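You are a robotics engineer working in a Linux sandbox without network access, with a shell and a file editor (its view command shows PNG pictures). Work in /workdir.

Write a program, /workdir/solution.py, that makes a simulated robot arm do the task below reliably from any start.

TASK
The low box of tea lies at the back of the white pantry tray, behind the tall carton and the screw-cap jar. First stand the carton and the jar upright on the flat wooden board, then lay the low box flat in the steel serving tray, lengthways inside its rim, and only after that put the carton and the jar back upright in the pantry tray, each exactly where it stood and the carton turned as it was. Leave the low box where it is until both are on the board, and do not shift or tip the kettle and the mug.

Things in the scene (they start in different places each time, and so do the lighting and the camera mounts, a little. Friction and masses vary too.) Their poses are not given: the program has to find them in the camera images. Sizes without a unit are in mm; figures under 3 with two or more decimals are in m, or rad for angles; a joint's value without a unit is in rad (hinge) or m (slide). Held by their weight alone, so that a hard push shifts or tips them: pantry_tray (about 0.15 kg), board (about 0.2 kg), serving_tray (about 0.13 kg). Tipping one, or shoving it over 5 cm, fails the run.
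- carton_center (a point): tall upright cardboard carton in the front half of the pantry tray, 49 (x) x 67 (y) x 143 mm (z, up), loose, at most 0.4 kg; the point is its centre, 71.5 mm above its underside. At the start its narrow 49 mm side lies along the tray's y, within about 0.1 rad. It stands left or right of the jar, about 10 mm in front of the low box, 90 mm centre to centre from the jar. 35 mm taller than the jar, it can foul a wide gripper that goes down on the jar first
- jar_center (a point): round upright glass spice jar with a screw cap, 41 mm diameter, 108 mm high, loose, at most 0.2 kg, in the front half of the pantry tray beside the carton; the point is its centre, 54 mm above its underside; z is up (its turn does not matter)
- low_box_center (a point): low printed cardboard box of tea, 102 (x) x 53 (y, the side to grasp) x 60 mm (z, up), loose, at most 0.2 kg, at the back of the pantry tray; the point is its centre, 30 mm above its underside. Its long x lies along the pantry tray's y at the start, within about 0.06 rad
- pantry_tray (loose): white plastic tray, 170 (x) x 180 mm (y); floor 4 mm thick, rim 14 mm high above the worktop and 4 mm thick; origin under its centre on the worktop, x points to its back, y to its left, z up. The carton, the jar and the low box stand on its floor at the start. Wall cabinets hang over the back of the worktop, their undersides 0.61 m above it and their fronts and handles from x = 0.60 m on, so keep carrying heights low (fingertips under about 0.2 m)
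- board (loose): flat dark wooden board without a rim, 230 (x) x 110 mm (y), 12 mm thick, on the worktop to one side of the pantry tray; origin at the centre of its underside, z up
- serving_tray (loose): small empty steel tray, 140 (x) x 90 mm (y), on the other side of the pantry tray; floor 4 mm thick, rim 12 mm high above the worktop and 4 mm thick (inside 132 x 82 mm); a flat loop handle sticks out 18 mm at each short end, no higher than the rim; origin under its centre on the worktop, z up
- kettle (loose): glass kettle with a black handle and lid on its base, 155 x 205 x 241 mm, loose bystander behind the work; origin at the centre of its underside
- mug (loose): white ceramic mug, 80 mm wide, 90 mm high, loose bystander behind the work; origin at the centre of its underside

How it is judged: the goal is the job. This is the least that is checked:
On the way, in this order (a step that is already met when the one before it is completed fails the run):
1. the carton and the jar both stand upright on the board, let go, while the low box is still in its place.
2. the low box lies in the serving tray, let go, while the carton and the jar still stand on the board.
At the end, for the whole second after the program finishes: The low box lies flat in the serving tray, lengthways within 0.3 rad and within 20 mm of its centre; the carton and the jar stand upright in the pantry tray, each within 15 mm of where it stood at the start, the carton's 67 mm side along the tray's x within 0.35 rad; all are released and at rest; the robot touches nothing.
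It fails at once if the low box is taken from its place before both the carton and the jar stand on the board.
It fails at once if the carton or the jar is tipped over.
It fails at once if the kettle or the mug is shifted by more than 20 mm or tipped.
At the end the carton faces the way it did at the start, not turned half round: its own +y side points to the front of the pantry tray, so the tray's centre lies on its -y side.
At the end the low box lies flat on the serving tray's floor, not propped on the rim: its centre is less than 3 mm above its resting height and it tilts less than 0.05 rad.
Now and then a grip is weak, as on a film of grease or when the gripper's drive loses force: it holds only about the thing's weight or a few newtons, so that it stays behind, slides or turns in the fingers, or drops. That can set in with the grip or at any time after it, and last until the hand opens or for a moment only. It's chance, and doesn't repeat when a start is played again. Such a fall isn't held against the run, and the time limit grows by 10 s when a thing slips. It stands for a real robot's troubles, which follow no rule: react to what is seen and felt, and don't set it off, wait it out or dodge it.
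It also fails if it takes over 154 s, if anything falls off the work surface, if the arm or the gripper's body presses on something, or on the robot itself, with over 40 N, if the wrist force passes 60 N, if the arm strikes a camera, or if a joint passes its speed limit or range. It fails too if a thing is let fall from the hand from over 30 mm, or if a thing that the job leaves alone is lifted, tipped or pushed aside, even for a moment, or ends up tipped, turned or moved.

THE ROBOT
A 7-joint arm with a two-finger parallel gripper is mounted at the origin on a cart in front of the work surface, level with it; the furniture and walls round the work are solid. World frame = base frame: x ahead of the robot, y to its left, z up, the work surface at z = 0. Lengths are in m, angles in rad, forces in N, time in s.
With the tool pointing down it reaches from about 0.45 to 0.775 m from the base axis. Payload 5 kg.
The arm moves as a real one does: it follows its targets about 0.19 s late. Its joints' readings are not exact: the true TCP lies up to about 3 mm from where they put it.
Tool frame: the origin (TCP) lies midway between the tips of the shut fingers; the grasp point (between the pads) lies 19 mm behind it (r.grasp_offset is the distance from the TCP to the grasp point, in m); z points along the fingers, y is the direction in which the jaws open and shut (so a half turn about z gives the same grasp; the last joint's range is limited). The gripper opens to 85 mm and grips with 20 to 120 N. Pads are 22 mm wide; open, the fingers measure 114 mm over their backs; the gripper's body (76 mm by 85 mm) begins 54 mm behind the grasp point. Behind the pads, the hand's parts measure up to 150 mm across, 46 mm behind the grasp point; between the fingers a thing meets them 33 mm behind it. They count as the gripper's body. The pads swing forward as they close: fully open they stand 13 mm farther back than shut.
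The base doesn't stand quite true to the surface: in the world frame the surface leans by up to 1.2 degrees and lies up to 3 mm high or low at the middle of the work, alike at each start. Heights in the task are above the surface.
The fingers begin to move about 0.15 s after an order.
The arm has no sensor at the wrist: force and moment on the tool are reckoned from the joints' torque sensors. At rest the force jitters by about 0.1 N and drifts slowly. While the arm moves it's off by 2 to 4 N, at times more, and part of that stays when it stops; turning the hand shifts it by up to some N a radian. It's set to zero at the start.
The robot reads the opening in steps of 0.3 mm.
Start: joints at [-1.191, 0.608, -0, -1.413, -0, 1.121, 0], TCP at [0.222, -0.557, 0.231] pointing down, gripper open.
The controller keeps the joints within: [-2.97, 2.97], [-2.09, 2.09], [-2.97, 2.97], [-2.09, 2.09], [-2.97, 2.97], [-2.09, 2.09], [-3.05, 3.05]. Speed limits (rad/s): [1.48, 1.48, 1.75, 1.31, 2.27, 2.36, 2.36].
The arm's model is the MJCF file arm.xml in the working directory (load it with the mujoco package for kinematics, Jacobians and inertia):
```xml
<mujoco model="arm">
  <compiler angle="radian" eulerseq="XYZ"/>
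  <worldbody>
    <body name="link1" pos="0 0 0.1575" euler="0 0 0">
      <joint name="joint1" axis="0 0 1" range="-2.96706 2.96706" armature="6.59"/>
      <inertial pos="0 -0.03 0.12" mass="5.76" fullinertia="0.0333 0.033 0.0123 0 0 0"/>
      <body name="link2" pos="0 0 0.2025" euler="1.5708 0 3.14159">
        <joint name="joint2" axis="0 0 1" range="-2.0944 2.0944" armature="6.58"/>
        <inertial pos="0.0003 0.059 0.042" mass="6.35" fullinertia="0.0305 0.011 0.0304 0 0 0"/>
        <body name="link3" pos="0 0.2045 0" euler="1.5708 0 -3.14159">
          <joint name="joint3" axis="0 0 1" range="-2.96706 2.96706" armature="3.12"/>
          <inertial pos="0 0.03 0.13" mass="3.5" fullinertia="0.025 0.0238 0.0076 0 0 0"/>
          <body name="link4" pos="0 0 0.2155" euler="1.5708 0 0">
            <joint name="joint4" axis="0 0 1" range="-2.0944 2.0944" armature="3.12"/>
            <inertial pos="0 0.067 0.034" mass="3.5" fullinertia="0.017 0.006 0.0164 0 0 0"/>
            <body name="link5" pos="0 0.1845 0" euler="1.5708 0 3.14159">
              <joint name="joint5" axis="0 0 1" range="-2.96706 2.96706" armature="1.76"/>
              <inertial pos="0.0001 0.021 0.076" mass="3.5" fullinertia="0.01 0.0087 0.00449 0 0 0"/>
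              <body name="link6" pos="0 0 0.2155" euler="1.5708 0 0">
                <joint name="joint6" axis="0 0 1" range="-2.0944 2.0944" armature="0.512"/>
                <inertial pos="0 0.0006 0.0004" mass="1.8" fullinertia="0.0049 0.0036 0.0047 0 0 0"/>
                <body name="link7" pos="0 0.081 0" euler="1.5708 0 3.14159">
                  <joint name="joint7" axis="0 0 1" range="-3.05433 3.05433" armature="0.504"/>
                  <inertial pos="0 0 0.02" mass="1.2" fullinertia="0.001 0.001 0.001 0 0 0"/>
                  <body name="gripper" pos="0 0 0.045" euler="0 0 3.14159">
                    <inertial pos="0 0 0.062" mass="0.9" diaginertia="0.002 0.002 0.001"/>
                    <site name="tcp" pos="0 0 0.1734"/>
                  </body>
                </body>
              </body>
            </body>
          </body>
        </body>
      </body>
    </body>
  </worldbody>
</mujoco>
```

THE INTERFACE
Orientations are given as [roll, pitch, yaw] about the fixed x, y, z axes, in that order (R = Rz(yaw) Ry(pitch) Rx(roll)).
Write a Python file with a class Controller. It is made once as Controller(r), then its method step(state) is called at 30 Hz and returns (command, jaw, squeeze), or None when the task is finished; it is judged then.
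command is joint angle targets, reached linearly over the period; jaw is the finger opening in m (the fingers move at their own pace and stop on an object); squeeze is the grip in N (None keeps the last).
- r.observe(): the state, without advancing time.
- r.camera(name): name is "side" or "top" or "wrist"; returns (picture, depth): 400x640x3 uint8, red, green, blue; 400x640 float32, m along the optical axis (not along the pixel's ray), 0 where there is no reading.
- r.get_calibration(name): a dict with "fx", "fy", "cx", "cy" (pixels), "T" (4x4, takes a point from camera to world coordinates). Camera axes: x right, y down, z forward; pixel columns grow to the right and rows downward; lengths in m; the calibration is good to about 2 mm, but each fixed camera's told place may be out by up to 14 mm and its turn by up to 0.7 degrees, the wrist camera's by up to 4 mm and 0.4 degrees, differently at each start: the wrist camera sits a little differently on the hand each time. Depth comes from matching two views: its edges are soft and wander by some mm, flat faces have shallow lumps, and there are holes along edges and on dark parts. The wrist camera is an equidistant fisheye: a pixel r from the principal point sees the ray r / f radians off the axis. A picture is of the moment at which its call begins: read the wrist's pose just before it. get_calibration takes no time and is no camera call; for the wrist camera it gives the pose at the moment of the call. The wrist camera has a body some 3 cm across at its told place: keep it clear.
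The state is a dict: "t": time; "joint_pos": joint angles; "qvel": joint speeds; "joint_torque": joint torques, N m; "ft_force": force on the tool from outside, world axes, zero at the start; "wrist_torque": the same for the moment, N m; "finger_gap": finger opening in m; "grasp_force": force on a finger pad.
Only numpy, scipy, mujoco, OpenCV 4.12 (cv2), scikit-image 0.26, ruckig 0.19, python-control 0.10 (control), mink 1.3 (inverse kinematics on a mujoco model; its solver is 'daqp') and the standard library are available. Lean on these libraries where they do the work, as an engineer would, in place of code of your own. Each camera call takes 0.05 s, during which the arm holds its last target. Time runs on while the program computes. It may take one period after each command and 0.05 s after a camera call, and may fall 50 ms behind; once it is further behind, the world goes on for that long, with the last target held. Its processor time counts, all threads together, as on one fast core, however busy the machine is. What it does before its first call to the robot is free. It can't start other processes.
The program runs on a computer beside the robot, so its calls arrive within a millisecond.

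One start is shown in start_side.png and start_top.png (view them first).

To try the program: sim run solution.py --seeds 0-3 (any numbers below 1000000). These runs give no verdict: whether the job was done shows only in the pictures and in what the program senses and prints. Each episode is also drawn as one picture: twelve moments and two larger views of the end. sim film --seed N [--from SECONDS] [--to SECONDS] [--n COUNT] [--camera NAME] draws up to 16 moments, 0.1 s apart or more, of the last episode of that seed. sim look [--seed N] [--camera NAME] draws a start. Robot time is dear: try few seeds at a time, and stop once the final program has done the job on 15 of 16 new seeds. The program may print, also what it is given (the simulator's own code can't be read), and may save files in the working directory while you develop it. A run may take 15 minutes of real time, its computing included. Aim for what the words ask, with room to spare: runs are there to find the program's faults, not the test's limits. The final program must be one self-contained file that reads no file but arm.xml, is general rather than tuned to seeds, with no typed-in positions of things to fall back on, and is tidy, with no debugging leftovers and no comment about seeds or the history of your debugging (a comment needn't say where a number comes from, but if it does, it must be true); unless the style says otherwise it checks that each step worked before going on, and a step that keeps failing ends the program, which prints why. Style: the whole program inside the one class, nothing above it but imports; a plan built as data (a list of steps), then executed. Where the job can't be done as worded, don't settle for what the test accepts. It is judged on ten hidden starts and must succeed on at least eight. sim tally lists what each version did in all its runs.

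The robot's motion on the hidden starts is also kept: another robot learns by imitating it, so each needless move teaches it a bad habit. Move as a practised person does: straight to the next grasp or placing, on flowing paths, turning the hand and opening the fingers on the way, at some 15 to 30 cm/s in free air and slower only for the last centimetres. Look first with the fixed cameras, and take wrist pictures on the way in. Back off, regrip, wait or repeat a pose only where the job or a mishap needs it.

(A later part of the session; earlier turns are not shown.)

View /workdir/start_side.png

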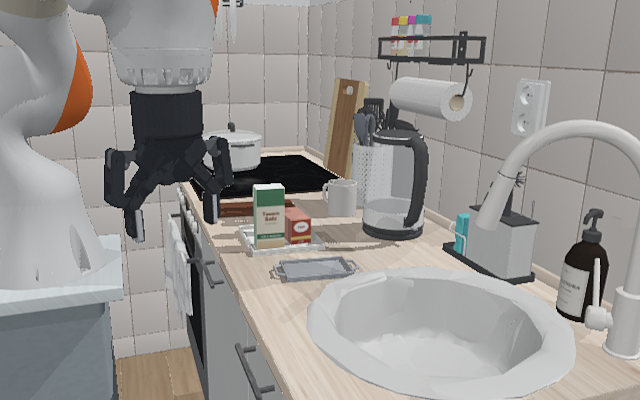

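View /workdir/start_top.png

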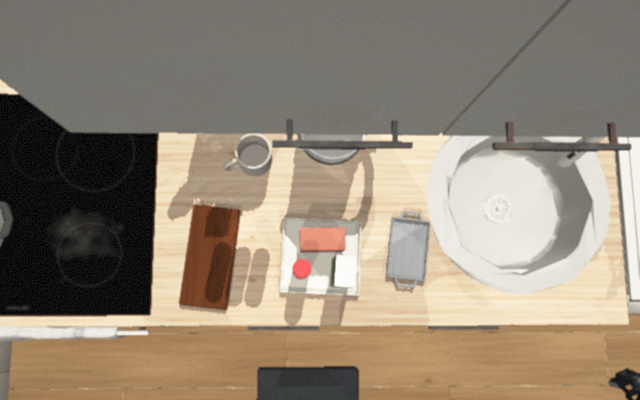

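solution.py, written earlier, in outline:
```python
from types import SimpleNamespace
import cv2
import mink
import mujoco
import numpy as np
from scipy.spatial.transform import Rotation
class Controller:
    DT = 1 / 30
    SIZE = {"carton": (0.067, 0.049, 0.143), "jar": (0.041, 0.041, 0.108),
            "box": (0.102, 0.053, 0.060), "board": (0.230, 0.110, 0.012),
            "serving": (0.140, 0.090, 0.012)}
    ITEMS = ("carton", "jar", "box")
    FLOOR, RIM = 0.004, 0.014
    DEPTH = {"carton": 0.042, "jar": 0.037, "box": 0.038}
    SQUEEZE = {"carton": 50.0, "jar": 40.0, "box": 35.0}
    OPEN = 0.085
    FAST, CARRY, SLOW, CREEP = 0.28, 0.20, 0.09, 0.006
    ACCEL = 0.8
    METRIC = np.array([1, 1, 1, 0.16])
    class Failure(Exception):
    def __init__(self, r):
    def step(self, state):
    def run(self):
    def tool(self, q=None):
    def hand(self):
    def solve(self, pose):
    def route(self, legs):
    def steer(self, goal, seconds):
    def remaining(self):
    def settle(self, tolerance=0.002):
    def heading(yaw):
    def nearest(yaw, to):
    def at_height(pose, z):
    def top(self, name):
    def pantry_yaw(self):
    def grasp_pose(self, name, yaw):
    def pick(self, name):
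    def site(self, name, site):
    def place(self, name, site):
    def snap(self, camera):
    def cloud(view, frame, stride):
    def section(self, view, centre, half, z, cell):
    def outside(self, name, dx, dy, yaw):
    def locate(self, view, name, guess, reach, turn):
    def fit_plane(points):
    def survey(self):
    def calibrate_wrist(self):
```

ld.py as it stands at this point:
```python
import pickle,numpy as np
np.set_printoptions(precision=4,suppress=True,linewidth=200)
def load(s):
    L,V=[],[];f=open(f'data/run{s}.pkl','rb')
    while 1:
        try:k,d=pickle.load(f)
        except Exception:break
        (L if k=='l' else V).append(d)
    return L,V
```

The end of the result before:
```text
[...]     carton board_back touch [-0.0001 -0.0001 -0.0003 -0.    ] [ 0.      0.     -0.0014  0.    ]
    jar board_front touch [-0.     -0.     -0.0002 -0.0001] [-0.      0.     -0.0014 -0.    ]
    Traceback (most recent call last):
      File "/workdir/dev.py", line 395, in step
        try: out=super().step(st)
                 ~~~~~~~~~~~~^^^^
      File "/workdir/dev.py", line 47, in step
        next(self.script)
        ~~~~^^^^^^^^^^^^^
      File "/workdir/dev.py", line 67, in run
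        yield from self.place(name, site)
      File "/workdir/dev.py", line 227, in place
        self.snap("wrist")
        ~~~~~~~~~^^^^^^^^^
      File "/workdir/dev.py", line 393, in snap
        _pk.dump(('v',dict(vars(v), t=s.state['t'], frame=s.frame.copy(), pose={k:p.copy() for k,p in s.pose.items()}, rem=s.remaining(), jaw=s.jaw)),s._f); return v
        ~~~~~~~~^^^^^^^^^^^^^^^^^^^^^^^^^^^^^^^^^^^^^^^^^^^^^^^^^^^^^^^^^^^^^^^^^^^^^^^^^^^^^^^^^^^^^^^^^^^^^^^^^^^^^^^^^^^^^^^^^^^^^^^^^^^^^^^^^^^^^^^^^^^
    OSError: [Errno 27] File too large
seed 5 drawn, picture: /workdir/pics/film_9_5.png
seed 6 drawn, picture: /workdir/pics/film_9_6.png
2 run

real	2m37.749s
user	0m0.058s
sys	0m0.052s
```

```bash
cd /workdir; ls -la data; python - <<'E'
s=open('devwrap.txt').read()
s=s.replace("dict(vars(v), t=","dict(vars(v), picture=cv2.imencode('.jpg',v.picture)[1], depth=(v.depth.clip(0,6)*1e4).astype('u2'), t=").replace("        _pk.dump(('v'","        if s._f.tell()<55e6: _pk.dump(('v'")
open('devwrap.txt','w').write(s)
s=open('ld.py').read()
s=s.replace("        (L if","        if k=='v' and d['depth'].dtype!='f4': d['depth']=d['depth'].astype('f4')/np.float32(1e4); d['picture']=cv2.imdecode(d['picture'],1)\n        (L if").replace("import pickle","import cv2,pickle")
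open('ld.py','w').write(s)
E
cat > pl.py <<'E'
import sys,matplotlib;matplotlib.use('Agg');import matplotlib.pyplot as P
from ld import *
L,V=load(sys.argv[1]);g=lambda k:np.array([l[k] for l in L]);t=g('t')
f,a=P.subplots(5,1,figsize=(18,12),sharex=True)
a[0].plot(t,g('hand')[:,2],t,g('target')[:,2]);a[1].plot(t,g('ft_force'));a[1].set_ylim(-12,22);a[2].plot(t,g('finger_gap'),t,g('jaw'));a[3].plot(t,g('grasp_force'))
a[4].plot(t[1:],np.linalg.norm(np.diff(g('hand')[:,:3],axis=0),axis=1)/np.diff(t));a[4].plot([v['t'] for v in V],[0]*len(V),'rx')
for x in a:x.grid()
if len(sys.argv)>2:a[0].set_xlim(float(sys.argv[2]),float(sys.argv[3]))
P.tight_layout();P.savefig('pics/p.png',dpi=90)
E
python pl.py 6
cat > an.py <<'E'
import sys,time
from ld import *
from solution import *
for s in sys.argv[1:]:
  L,V=load(s);c=Controller(None);ims=[]
  for v in V[2:]:
    w=SimpleNamespace(**v);c.frame=v['frame'];o=''
    for n in c.SIZE:
        t=time.process_time();p,sc,se=c.locate(w,n,v['pose'][n],.035,.15);t=time.process_time()-t
        if sc>.4:o+=f' | {n[:3]} {p[0]*1e3:.1f} {p[1]*1e3:.1f} {p[2]*1e3:.1f} {p[3]:.3f} s{sc:.2f} v{se:.2f}'
    print(f"{v['t']:.1f} r{v['rem']:.2f}",(v['frame'][2,[0,1,3]]*1e3).round(1),o)
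    ims.append(cv2.putText(cv2.resize(v['picture'][...,::-1],(320,200)),f"{v['t']:.1f}",(5,20),0,.7,(0,0,255),2))
  ims=(ims+[ims[0]*0]*36)[:36]
  cv2.imwrite(f'pics/v{s}.png',np.vstack([np.hstack(ims[i:i+6]) for i in range(0,36,6)]))
E
python an.py 5 6
```

View /workdir/pics/p.png

View /workdir/pics/v5.png

```text
total 173112
drwxr-xr-x 2 agent agent     4096 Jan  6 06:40 .
drwxr-xr-x 5 agent agent     4096 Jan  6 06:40 ..
-rw-r--r-- 1 agent agent  7169959 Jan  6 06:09 g0.pkl
-rw-r--r-- 1 agent agent  7169959 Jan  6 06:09 g1.pkl
-rw-r--r-- 1 agent agent  7169959 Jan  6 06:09 g2.pkl
-rw-r--r-- 1 agent agent  7169959 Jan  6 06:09 g3.pkl
-rw-r--r-- 1 agent agent  7169959 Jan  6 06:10 g4.pkl
-rw-r--r-- 1 agent agent  7169959 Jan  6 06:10 g5.pkl
-rw-r--r-- 1 agent agent 67108864 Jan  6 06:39 run5.pkl
-rw-r--r-- 1 agent agent 67108864 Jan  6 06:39 run6.pkl
2.2 r0.33 [0. 0. 0.]  | ser 464.0 -206.2 -3.2 -0.075 s0.96 v1.00
2.6 r0.27 [ 12.  -11.1 -11. ]  | ser 465.1 -205.9 0.0 -0.081 s0.97 v1.00
3.0 r0.20 [ 12.  -10.9 -10.8]  | car 479.6 5.4 4.1 -0.208 s0.59 v0.65 | ser 465.3 -203.4 -0.2 -0.089 s0.66 v0.59
3.4 r0.14 [ 12.4  -9.8 -10.9]  | car 479.9 7.2 4.1 -0.190 s0.84 v0.94 | jar 488.3 95.5 4.4 0.000 s0.94 v0.92 | box 553.3 50.1 4.2 1.549 s0.57 v0.56
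3.6 r0.11 [ 12.2  -9.4 -10.7]  | car 479.9 8.0 4.1 -0.168 s0.82 v0.96 | jar 488.4 96.9 4.2 0.000 s0.95 v0.93 | box 553.9 50.9 4.1 1.553 s0.84 v0.78 | boa 486.8 242.7 0.1 -0.106 s0.51 v0.33
3.8 r0.08 [ 12.5  -8.9 -10.8]  | car 480.3 8.8 4.1 -0.145 s0.81 v0.94 | jar 488.9 97.0 4.3 0.000 s0.96 v0.93 | box 554.1 51.9 4.1 1.561 s0.87 v0.83 | boa 486.7 243.0 0.0 -0.109 s0.56 v0.33
3.9 r0.05 [ 12.5  -8.6 -10.8]  | car 480.2 8.9 4.1 -0.163 s0.82 v0.95 | jar 489.3 97.4 4.4 0.000 s0.96 v0.94 | box 554.2 52.4 4.1 1.549 s0.88 v0.86 | boa 486.7 243.1 -0.0 -0.106 s0.51 v0.30
6.0 r0.18 [ 12.5  -8.6 -10.8]  | car 480.1 7.5 4.1 -0.163 s0.53 v0.53 | jar 490.2 97.5 7.5 -1.559 s0.70 v0.72 | box 553.9 52.5 4.2 1.555 s0.79 v0.76
6.3 r0.15 [ 12.5  -8.6 -10.8]  | car 479.7 8.0 4.1 -0.168 s0.51 v0.52 | box 553.8 52.6 4.1 1.548 s0.86 v0.83
6.7 r0.10 [ 12.5  -8.6 -10.8]  | box 553.8 53.0 4.2 1.552 s0.86 v0.76
7.0 r0.04 [ 12.5  -8.6 -10.8] 
9.0 r0.33 [ 12.5  -8.6 -10.8]  | jar 542.1 240.6 12.7 -1.559 s0.97 v0.95 | boa 489.0 247.0 0.4 -0.109 s0.77 v0.79
9.5 r0.27 [ 12.5  -8.6 -10.8]  | jar 542.7 240.7 12.6 -1.559 s0.97 v0.95 | boa 489.4 246.9 0.3 -0.107 s0.80 v0.84
9.8 r0.20 [ 12.5  -8.6 -10.8]  | jar 542.3 240.3 12.4 -1.559 s0.96 v0.94 | box 555.0 53.5 4.1 1.558 s0.53 v0.54 | boa 489.1 246.2 0.2 -0.105 s0.69 v0.76
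10.1 r0.15 [ 12.5  -8.6 -10.8]  | car 481.4 10.2 4.0 -0.183 s0.84 v0.91 | box 554.9 52.5 4.1 1.544 s0.89 v0.92 | boa 489.7 245.1 0.1 -0.110 s0.77 v0.75
10.4 r0.11 [ 12.5  -8.6 -10.8]  | car 481.2 9.6 4.0 -0.182 s0.83 v0.92 | box 554.9 52.1 4.0 1.548 s0.91 v0.96 | boa 489.2 244.6 0.1 -0.104 s0.67 v0.65 | ser 464.0 -199.8 -0.1 -0.025 s0.65 v0.65
10.6 r0.07 [ 12.5  -8.6 -10.8]  | car 481.2 8.8 4.0 -0.192 s0.78 v0.84 | jar 542.7 237.6 12.4 -1.559 s0.88 v0.84 | box 554.8 52.4 4.0 1.553 s0.91 v0.96 | boa 488.6 243.9 0.1 -0.103 s0.55 v0.62 | ser 465.7 -202.9 -0.1 -0.078 s0.89 v1.00
10.8 r0.06 [ 12.5  -8.6 -10.8]  | car 481.1 8.1 4.0 -0.163 s0.77 v0.79 | jar 542.6 237.1 12.2 -1.559 s0.92 v0.90 | box 554.7 52.1 3.9 1.548 s0.92 v0.97 | boa 488.7 244.1 0.0 -0.108 s0.54 v0.62 | ser 465.8 -203.0 -0.1 -0.078 s0.90 v1.00
12.9 r0.27 [ 12.5  -8.6 -10.8]  | car 482.3 10.3 7.2 -0.252 s0.58 v0.48 | box 554.6 51.8 4.0 1.550 s0.94 v0.97 | boa 487.8 243.1 0.2 -0.122 s0.72 v0.69 | ser 465.7 -203.7 -0.1 -0.076 s0.87 v1.00
13.3 r0.24 [ 12.5  -8.6 -10.8]  | box 554.5 51.8 4.0 1.552 s0.92 v0.97 | boa 488.1 243.5 0.2 -0.120 s0.75 v0.71 | ser 465.7 -203.5 -0.1 -0.075 s0.88 v1.00
13.6 r0.19 [ 12.5  -8.6 -10.8]  | jar 541.5 233.7 11.9 -1.559 s0.44 v0.47 | box 554.5 52.5 4.0 1.549 s0.93 v0.97 | boa 488.4 244.4 0.2 -0.117 s0.73 v0.71 | ser 465.8 -203.0 -0.2 -0.082 s0.86 v0.99
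14.0 r0.13 [ 12.5  -8.6 -10.8]  | jar 542.0 239.1 12.5 -1.559 s0.93 v0.91 | box 554.1 52.6 4.1 1.525 s0.92 v0.96 | boa 487.5 246.1 0.3 -0.116 s0.71 v0.65 | ser 466.6 -193.6 -0.1 -0.075 s0.86 v1.00
14.3 r0.07 [ 12.5  -8.6 -10.8]  | jar 541.8 239.9 12.5 -1.559 s0.97 v0.96 | box 554.3 53.7 4.1 1.548 s0.81 v0.64 | boa 488.2 247.1 0.4 -0.114 s0.61 v0.57 | ser 466.7 -191.6 0.0 -0.082 s0.47 v0.54
16.9 r0.33 [ 12.5  -8.6 -10.8]  | car 439.5 252.2 12.5 -0.152 s0.85 v0.90 | jar 541.5 241.8 12.6 -1.559 s0.96 v0.97 | box 554.5 54.5 3.9 1.549 s0.67 v0.57 | boa 489.2 248.5 0.4 -0.100 s0.55 v0.72
17.3 r0.27 [ 12.5  -8.6 -10.8]  | car 440.1 251.3 12.4 -0.164 s0.74 v0.66 | jar 542.2 241.0 12.6 -1.559 s0.96 v0.96 | box 554.7 54.3 4.2 1.552 s0.53 v0.52 | boa 489.0 247.2 0.4 -0.104 s0.55 v0.70 | ser 465.2 -193.0 0.1 -0.067 s0.60 v0.59
17.6 r0.21 [ 12.5  -8.6 -10.8]  | jar 542.9 238.3 12.5 -1.559 s0.45 v0.60 | box 555.0 52.1 4.2 1.548 s0.82 v0.76 | boa 488.8 245.9 0.2 -0.106 s0.56 v0.72
18.0 r0.15 [ 12.5  -8.6 -10.8]  | box 555.2 52.3 4.0 1.545 s0.91 v0.96 | boa 488.6 244.0 0.1 -0.103 s0.46 v0.48
18.2 r0.11 [ 12.5  -8.6 -10.8]  | box 555.1 51.8 3.9 1.547 s0.92 v0.96
18.4 r0.07 [ 12.5  -8.6 -10.8]  | box 555.1 51.6 3.9 1.547 s0.94 v0.97
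18.6 r0.06 [ 12.5  -8.6 -10.8]  | box 555.0 51.2 4.0 1.548 s0.94 v0.97
20.7 r0.30 [ 12.5  -8.6 -10.8]  | box 556.7 50.2 7.4 -1.621 s0.60 v0.52
21.0 r0.28 [ 12.5  -8.6 -10.8] 
21.4 r0.24 [ 12.5  -8.6 -10.8] 
21.7 r0.20 [ 12.5  -8.6 -10.8] 
22.1 r0.15 [ 12.5  -8.6 -10.8]  | ser 465.2 -203.8 -0.1 -0.067 s0.80 v0.81
2.6 r0.33 [0. 0. 0.]  | car 465.9 48.0 4.3 -0.232 s0.65 v0.56 | jar 460.6 -40.1 5.3 0.000 s0.93 v0.95 | box 533.3 -2.6 5.5 1.582 s0.96 v0.95 | ser 514.2 -211.8 2.9 0.130 s0.85 v0.91
3.0 r0.26 [11.3 -5.8 -4.1]  | car 467.9 47.7 3.3 -0.173 s0.85 v0.84 | jar 462.1 -41.0 3.7 0.000 s0.93 v0.94 | box 534.2 -3.0 3.6 1.578 s0.93 v0.96 | ser 512.5 -210.3 -0.2 0.177 s0.75 v0.73
3.3 r0.21 [10.6 -5.4 -4. ]  | car 469.4 49.4 3.5 -0.160 s0.88 v0.90 | jar 463.1 -39.6 3.8 0.000 s0.96 v0.96 | box 535.0 -2.4 3.7 1.590 s0.94 v0.96 | boa 527.0 246.7 -0.2 -0.070 s0.67 v0.61 | ser 512.9 -212.3 -0.1 0.124 s0.72 v0.67
3.6 r0.15 [11.3 -5.7 -4.4]  | car 470.3 49.9 3.4 -0.161 s0.86 v0.92 | jar 464.0 -38.6 3.8 0.000 s0.94 v0.95 | box 535.5 -1.6 3.6 1.577 s0.94 v0.97 | boa 527.3 247.7 -0.2 -0.042 s0.94 v0.89 | ser 513.5 -211.4 -0.3 0.121 s0.76 v0.69
3.8 r0.10 [11.1 -5.3 -4.6]  | car 471.1 51.1 3.6 -0.191 s0.85 v0.88 | jar 464.9 -37.6 4.0 0.000 s0.96 v0.94 | box 536.4 -0.9 3.7 1.586 s0.92 v0.96 | boa 527.7 248.2 -0.1 -0.037 s0.97 v0.98 | ser 514.1 -210.6 -0.1 0.119 s0.85 v0.78
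4.0 r0.08 [10.6 -5.2 -4.4]  | car 471.4 51.1 3.5 -0.144 s0.84 v0.92 | jar 465.1 -36.6 3.8 0.000 s0.94 v0.94 | box 537.1 -0.2 3.7 1.582 s0.90 v0.97 | boa 528.5 248.8 -0.1 -0.037 s0.97 v0.98 | ser 515.6 -210.2 -0.1 0.108 s0.90 v0.96
4.1 r0.05 [11.  -5.3 -4.7]  | car 471.4 51.7 3.6 -0.187 s0.83 v0.92 | jar 465.8 -35.9 3.9 0.000 s0.94 v0.95 | box 537.0 0.1 3.7 1.582 s0.90 v0.95 | boa 528.9 249.0 -0.0 -0.039 s0.96 v0.99 | ser 515.9 -210.1 -0.1 0.115 s0.88 v1.00
6.3 r0.25 [10.  -4.6 -4.2]  | car 472.4 52.0 6.7 -0.138 s0.67 v0.53 | jar 466.8 -34.9 3.8 0.000 s0.96 v0.95 | box 537.4 0.0 3.8 1.586 s0.93 v0.97 | boa 528.7 248.3 -0.1 -0.037 s0.96 v0.95 | ser 516.3 -211.3 -0.2 0.124 s0.83 v1.00
6.6 r0.22 [10.  -4.6 -4.2]  | jar 466.6 -35.1 3.9 0.000 s0.97 v0.95 | box 537.2 0.3 3.8 1.589 s0.92 v0.97 | boa 528.9 248.7 -0.1 -0.036 s0.97 v1.00 | ser 516.3 -211.1 -0.1 0.127 s0.83 v1.00
7.0 r0.17 [10.  -4.6 -4.2]  | jar 466.6 -34.3 3.8 0.000 s0.96 v0.94 | box 537.5 0.8 3.7 1.591 s0.92 v0.98 | boa 529.0 249.7 -0.1 -0.037 s0.96 v0.98 | ser 515.7 -200.5 -0.1 0.114 s0.83 v1.00
7.3 r0.11 [10.  -4.6 -4.2]  | jar 467.7 -32.9 3.4 0.000 s0.91 v0.87 | box 538.4 1.5 3.5 1.588 s0.94 v0.97 | boa 528.6 250.9 -0.3 -0.041 s0.81 v0.69 | ser 516.5 -199.6 -0.2 0.119 s0.63 v0.62
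7.7 r0.05 [10.  -4.6 -4.2]  | jar 468.5 -31.6 3.4 0.000 s0.85 v0.81 | box 539.3 2.8 3.4 1.601 s0.95 v0.97 | boa 529.9 251.7 -0.3 -0.030 s0.49 v0.53
10.3 r0.32 [10.  -4.6 -4.2]  | car 577.7 245.5 11.5 -0.154 s0.85 v0.94 | jar 468.7 -32.0 3.3 0.000 s0.83 v0.78 | box 539.9 2.4 3.5 1.593 s0.95 v0.95 | boa 531.4 252.1 -0.2 -0.035 s0.56 v0.81 | ser 518.6 -198.3 0.1 0.114 s0.40 v0.50
10.5 r0.27 [10.  -4.6 -4.2]  | car 577.1 244.6 11.5 -0.161 s0.81 v0.84 | jar 467.9 -33.7 3.7 0.000 s0.88 v0.82 | box 539.2 1.7 3.6 1.586 s0.96 v0.97 | boa 530.9 251.2 -0.1 -0.037 s0.62 v0.75 | ser 517.7 -201.4 -0.1 0.113 s0.88 v0.92
10.8 r0.20 [10.  -4.6 -4.2]  | car 576.4 243.9 11.6 -0.165 s0.86 v0.88 | jar 468.4 -33.8 3.7 0.000 s0.92 v0.91 | box 538.6 1.1 3.8 1.589 s0.94 v0.97 | boa 529.8 250.3 -0.1 -0.035 s0.58 v0.72 | ser 517.5 -212.1 -0.0 0.119 s0.86 v1.00
11.1 r0.15 [10.  -4.6 -4.2]  | car 575.0 242.8 11.6 -0.153 s0.85 v0.86 | jar 466.6 -35.0 4.0 0.000 s0.94 v0.91 | box 537.6 -0.0 3.9 1.593 s0.95 v0.97 | boa 529.0 249.6 0.1 -0.040 s0.66 v0.73 | ser 516.6 -210.6 0.1 0.113 s0.86 v0.99
11.3 r0.10 [10.  -4.6 -4.2]  | jar 466.9 -36.2 4.0 0.000 s0.77 v0.73 | box 537.2 -0.1 4.0 1.592 s0.93 v0.96 | boa 528.9 248.3 0.0 -0.044 s0.72 v0.86 | ser 515.8 -211.1 0.2 0.112 s0.88 v1.00
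11.5 r0.08 [10.  -4.6 -4.2]  | jar 465.8 -36.4 4.1 0.000 s0.94 v0.91 | box 536.7 -0.4 3.9 1.588 s0.92 v0.97 | boa 528.3 247.7 -0.0 -0.042 s0.72 v0.86 | ser 515.5 -211.5 0.2 0.111 s0.89 v1.00
11.6 r0.06 [10.  -4.6 -4.2]  | jar 465.7 -37.3 4.2 0.000 s0.96 v0.94 | box 536.7 -0.5 3.9 1.593 s0.93 v0.97 | boa 528.2 247.3 -0.0 -0.043 s0.71 v0.85 | ser 515.4 -211.6 0.3 0.112 s0.89 v1.00
13.7 r0.31 [10.  -4.6 -4.2]  | jar 464.6 -36.6 7.2 0.012 s0.77 v0.76 | box 536.6 -0.8 3.9 1.591 s0.94 v0.97 | ser 515.8 -211.5 0.1 0.118 s0.86 v1.00
14.1 r0.28 [10.  -4.6 -4.2]  | box 536.6 -0.7 3.9 1.590 s0.93 v0.98 | boa 528.2 242.6 -0.1 -0.036 s0.51 v0.54 | ser 515.8 -211.4 0.1 0.117 s0.86 v0.99
14.4 r0.23 [10.  -4.6 -4.2]  | box 536.9 -0.2 3.8 1.592 s0.93 v0.98 | boa 528.2 245.8 -0.2 -0.058 s0.66 v0.65 | ser 515.9 -211.1 0.0 0.123 s0.84 v0.99
14.8 r0.17 [10.  -4.6 -4.2]  | box 537.2 0.4 3.6 1.587 s0.92 v0.98 | boa 529.8 248.0 -0.2 -0.045 s0.64 v0.63 | ser 515.4 -200.8 -0.1 0.108 s0.81 v0.99
15.1 r0.11 [10.  -4.6 -4.2]  | box 537.7 1.9 3.5 1.594 s0.93 v0.97 | boa 530.1 249.8 -0.3 -0.035 s0.60 v0.62
15.5 r0.05 [10.  -4.6 -4.2]  | car 575.9 244.4 11.2 -0.149 s0.48 v0.49 | box 537.8 3.0 3.3 1.591 s0.93 v0.97 | boa 530.4 251.4 -0.4 -0.045 s0.54 v0.46
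18.3 r0.33 [10.  -4.6 -4.2]  | car 576.0 246.5 11.1 -0.181 s0.74 v0.76 | jar 477.0 249.0 11.6 0.012 s0.95 v0.94 | box 538.0 3.1 3.4 1.597 s0.90 v0.96 | boa 529.9 253.0 -0.4 -0.036 s0.46 v0.70 | ser 515.2 -197.9 -0.2 0.123 s0.73 v0.68
18.6 r0.27 [10.  -4.6 -4.2]  | car 575.5 246.0 11.2 -0.159 s0.70 v0.69 | jar 476.9 248.0 11.7 0.012 s0.95 v0.95 | box 538.0 1.9 3.8 1.590 s0.93 v0.95 | boa 529.0 251.9 -0.3 -0.044 s0.44 v0.65 | ser 517.8 -212.0 0.3 0.118 s0.81 v0.86
19.0 r0.21 [10.  -4.6 -4.2]  | jar 476.5 246.3 11.6 0.012 s0.95 v0.96 | box 537.2 1.7 4.1 1.561 s0.54 v0.70 | boa 529.5 250.5 -0.4 -0.039 s0.44 v0.56
19.4 r0.14 [10.  -4.6 -4.2]  | box 537.1 -0.5 4.2 1.590 s0.94 v0.97
19.6 r0.10 [10.  -4.6 -4.2]  | box 537.0 -0.6 4.1 1.591 s0.93 v0.96
19.8 r0.08 [10.  -4.6 -4.2]  | box 537.0 -1.1 4.1 1.593 s0.93 v0.96
19.9 r0.05 [10.  -4.6 -4.2]  | box 536.8 -1.1 4.0 1.593 s0.94 v0.97
22.0 r0.25 [10.  -4.6 -4.2]  | box 535.9 0.7 7.0 1.590 s0.68 v0.56
22.4 r0.23 [10.  -4.6 -4.2] 
22.7 r0.19 [10.  -4.6 -4.2]
```

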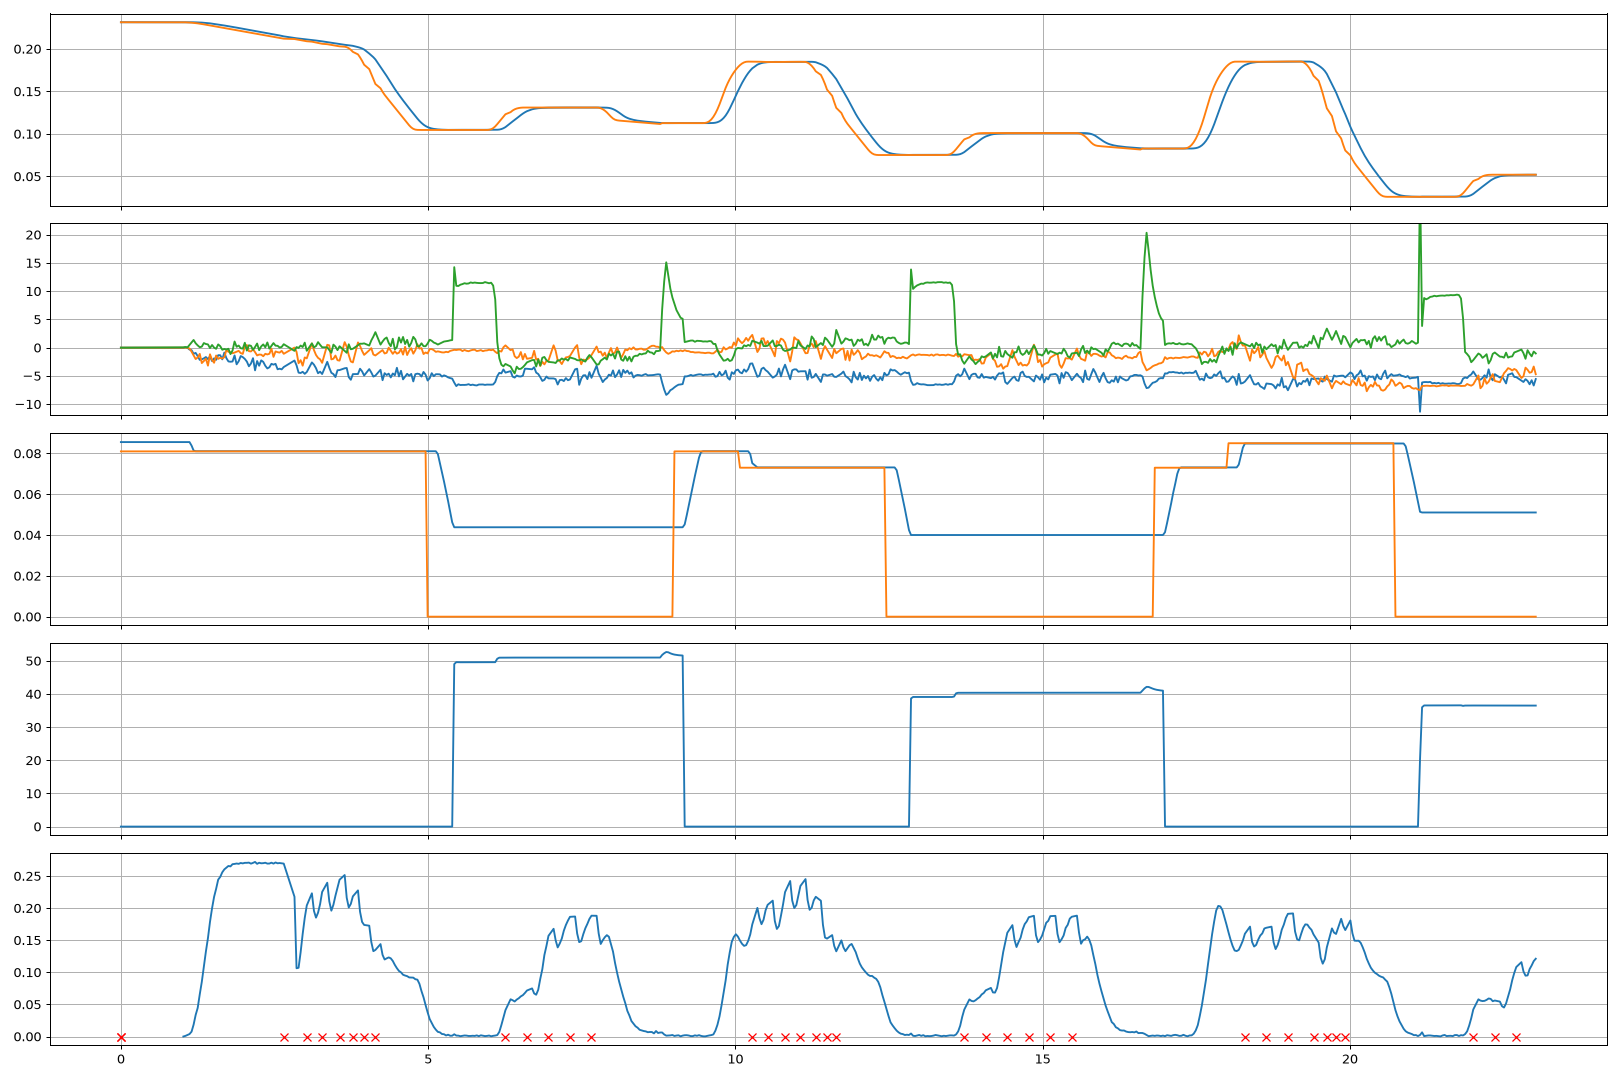

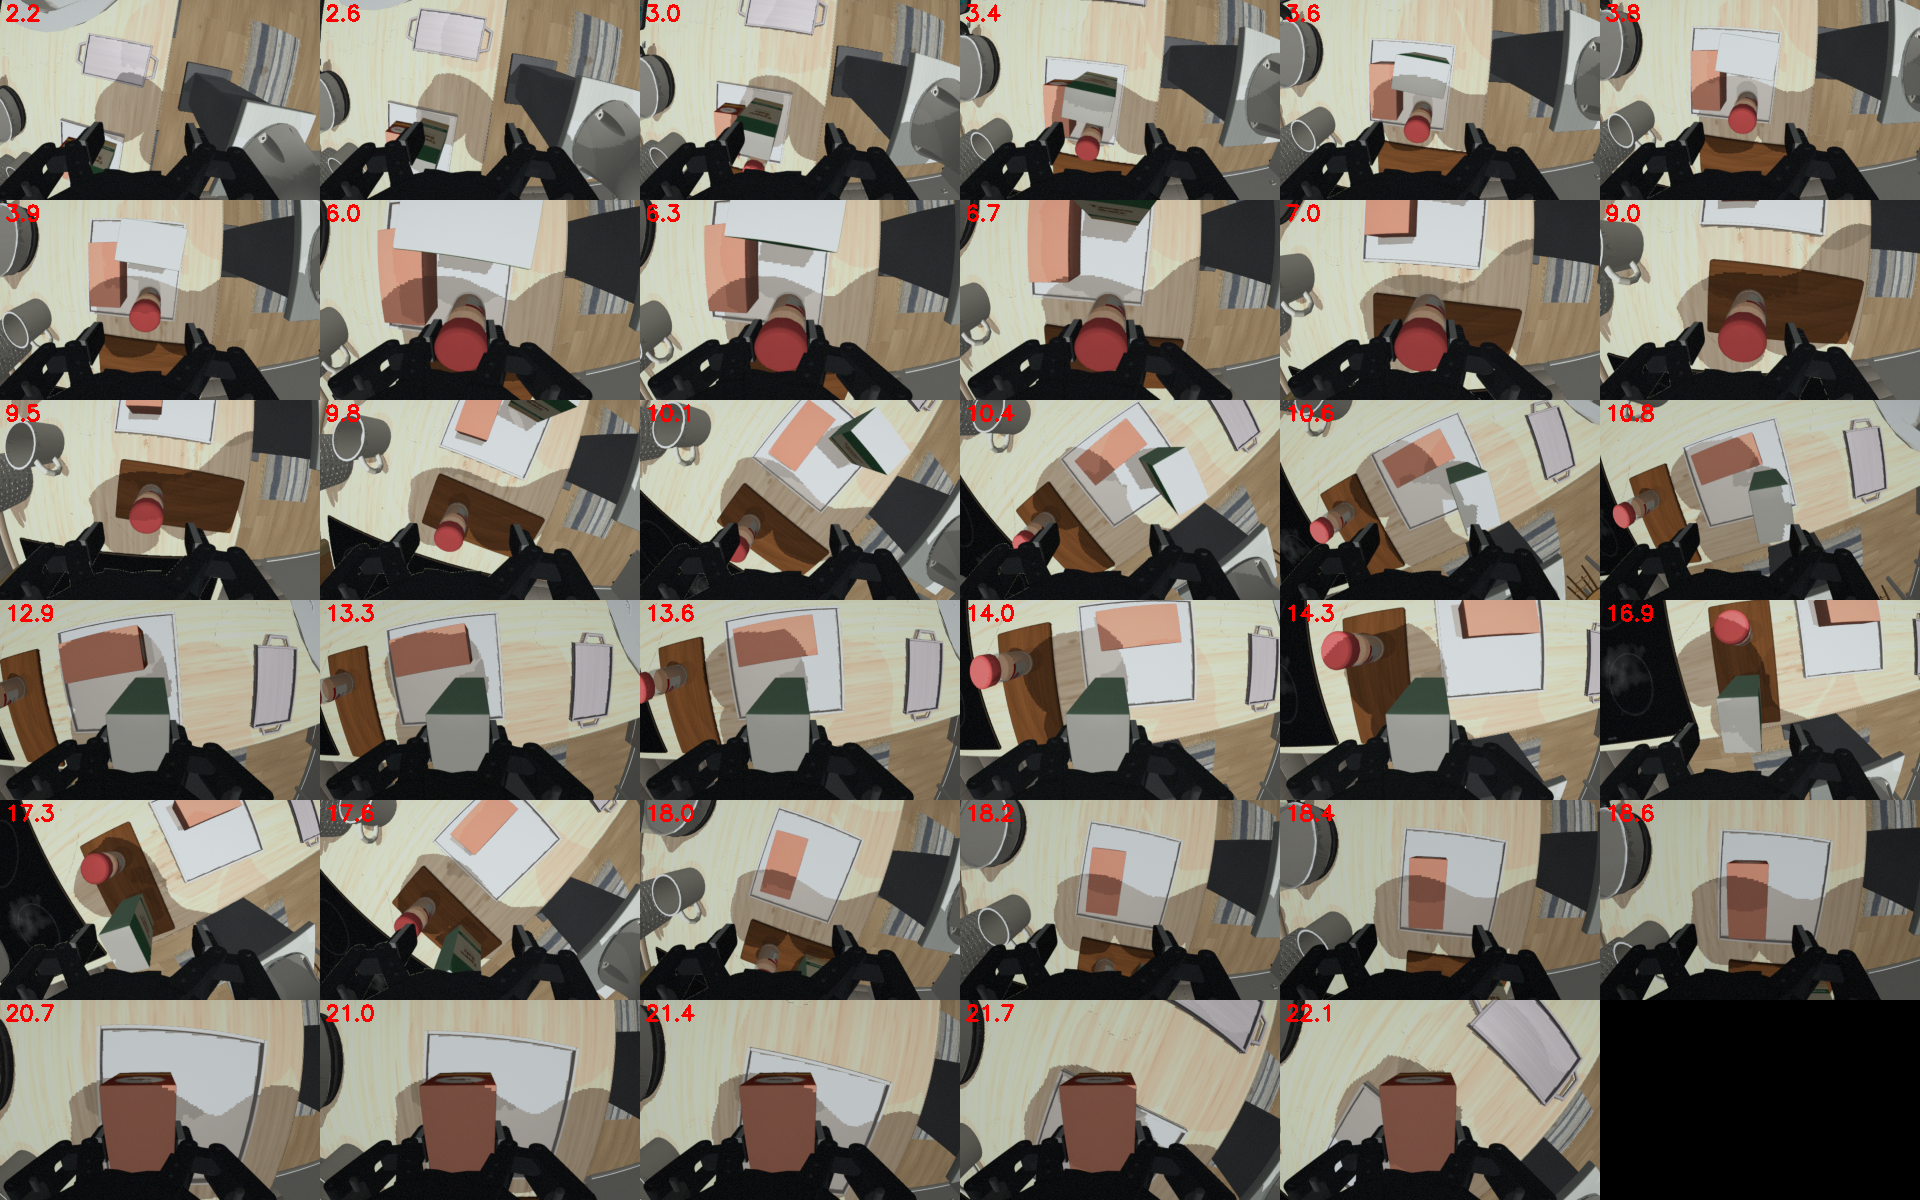

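```bash
cd /workdir; cat > an2.py <<'E'
from ld import *
from solution import *
import matplotlib;matplotlib.use('Agg');import matplotlib.pyplot as P
c=Controller(None);f,a=P.subplots(3,4,figsize=(18,12));a=a.ravel();k=0
D={s:load(s) for s in(5,6)}
def get(s,t):
    v=min(D[s][1],key=lambda v:abs(v['t']-t));c.frame=v['frame'];return v,SimpleNamespace(**v)
for s,t,n in[(5,3.8,'carton'),(6,4.0,'carton'),(6,19.8,'box'),(6,11.6,'jar'),(5,2.6,'serving'),(5,10.8,'serving'),(5,22.1,'serving'),(6,7.0,'serving')]:
    v,w=get(s,t);p=v['pose'][n];z=p[2]+c.SIZE[n][2];H=.1 if n=='serving' else .06
    xs,ys,h,col=c.section(w,p[:2],(H,H),z,.0005)
    a[k].imshow(h,vmin=z-.015,vmax=z+.003);k+=1
    if n!='serving':
        cs=max(cv2.findContours((abs(h-z)<.005).astype('u1'),0,2)[0],key=cv2.contourArea);print(n,np.array(cv2.minAreaRect(cs)[1])/2,cv2.contourArea(cs)/4)
for s,t in[(5,6.7),(5,13.6),(5,21.4)]:
    v,w=get(s,t);p=c.cloud(w,w.tool,2);p=p[(abs(p[:,1])<.008)&(p[:,2]<.12)];a[k].plot(p[:,0],-p[:,2],'.',ms=2);a[k].grid();a[k].set_xlim(-.04,.08);k+=1
P.tight_layout();P.savefig('pics/p.png',dpi=80)
from scipy.optimize import least_squares
from scipy.signal import lsim
L=D[6][0];t=np.array([l['t'] for l in L]);q=np.array([l['joint_pos'][0] for l in L]);u=np.array([l['cmd'][0] for l in L])
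T=np.arange(0,t[-1],.002);tt=np.c_[t[1:]-1/30+1e-3,t[1:]].ravel();uu=np.c_[np.r_[u[0],u[:-2]],u[:-1]].ravel()
def res(x):
    y=lsim(([1],[x[1]**2,2*x[2]*x[1],1]),np.interp(T-x[0],tt,uu)-u[0],T)[1]+u[0];return (np.interp(t,T,y)-q)[t>5]
r=least_squares(res,[.05,.07,1]);print(r.x,r.fun.std())
print(np.diff(t)[40:80])
for l in L:
    if 8.3<l['t']<9.3: print(round(l['t'],2),l['hand'][2].round(4),l['target'][2].round(4),l['ft_force'].round(1))
E
python an2.py
```

View /workdir/pics/p.png

```text
carton [41.1695 62.4955] 2400.25
carton [42.7998 63.5656] 2511.875
box [ 49.4381 100.8984] 4658.0
jar [38.4096 37.9387] 1121.5
[0.0394 0.0703 1.0538] 3.61876217307497e-05
[0.0333 0.0333 0.0334 0.0333 0.0333 0.0334 0.0333 0.0333 0.0334 0.0333 0.175  0.0333 0.0334 0.0333 0.0333 0.0334 0.0333 0.0833 0.0334 0.0333 0.0333 0.0334 0.0333 0.0833 0.0334 0.0333 0.0333 0.0334
 0.0333 0.0333 0.0834 0.0333 0.0333 0.0334 0.0333 0.0833 0.0334 0.0333 0.0333 0.0834]
8.31 0.1171 0.1144 [-4.4 -0.3 -2.4]
8.34 0.1165 0.1142 [-5.3  0.1 -1.6]
8.38 0.116 0.114 [-4.9 -0.3 -1.4]
8.41 0.1156 0.1138 [-4.8 -0.3 -1.4]
8.44 0.1152 0.1136 [-4.9 -0.2 -1.1]
8.47 0.1149 0.1134 [-5.  -0.2 -1.2]
8.51 0.1147 0.1132 [-4.8 -0.4 -1.1]
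8.54 0.1144 0.113 [-4.7 -0.3 -1. ]
8.57 0.1142 0.1128 [-4.9 -0.1 -0.5]
8.61 0.1139 0.1126 [-4.9  0.1 -0.8]
8.64 0.1137 0.1124 [-4.9  0.3 -0.9]
8.68 0.1136 0.1122 [-4.8  0.3 -1.2]
8.71 0.1133 0.112 [-4.8  0.2 -0.6]
8.74 0.1131 0.1118 [-4.7  0.2 -0.6]
8.78 0.1129 0.1116 [-4.8 -0.  -0.5]
8.81 0.1127 0.1127 [-6.2  0.1  6.8]
8.84 0.1127 0.1127 [-7.4 -0.4 11.8]
8.88 0.1126 0.1127 [-8.4 -0.8 15.1]
8.91 0.1127 0.1127 [-8.1 -1.1 12.8]
8.94 0.1127 0.1127 [-7.5 -0.9 10.4]
8.97 0.1127 0.1127 [-7.3 -0.6  8.9]
9.01 0.1127 0.1127 [-7.  -0.7  7.8]
9.04 0.1127 0.1127 [-6.8 -0.5  6.6]
9.07 0.1127 0.1127 [-6.5 -0.6  6. ]
9.11 0.1127 0.1127 [-6.5 -0.5  5.3]
9.14 0.1128 0.1127 [-6.4 -0.6  5.1]
9.18 0.1127 0.1127 [-5.1 -0.4  1. ]
9.21 0.1127 0.1127 [-5.1 -0.6  1.1]
9.24 0.1127 0.1127 [-5.  -0.6  1.2]
9.28 0.1127 0.1127 [-4.8 -0.8  1.3]
```

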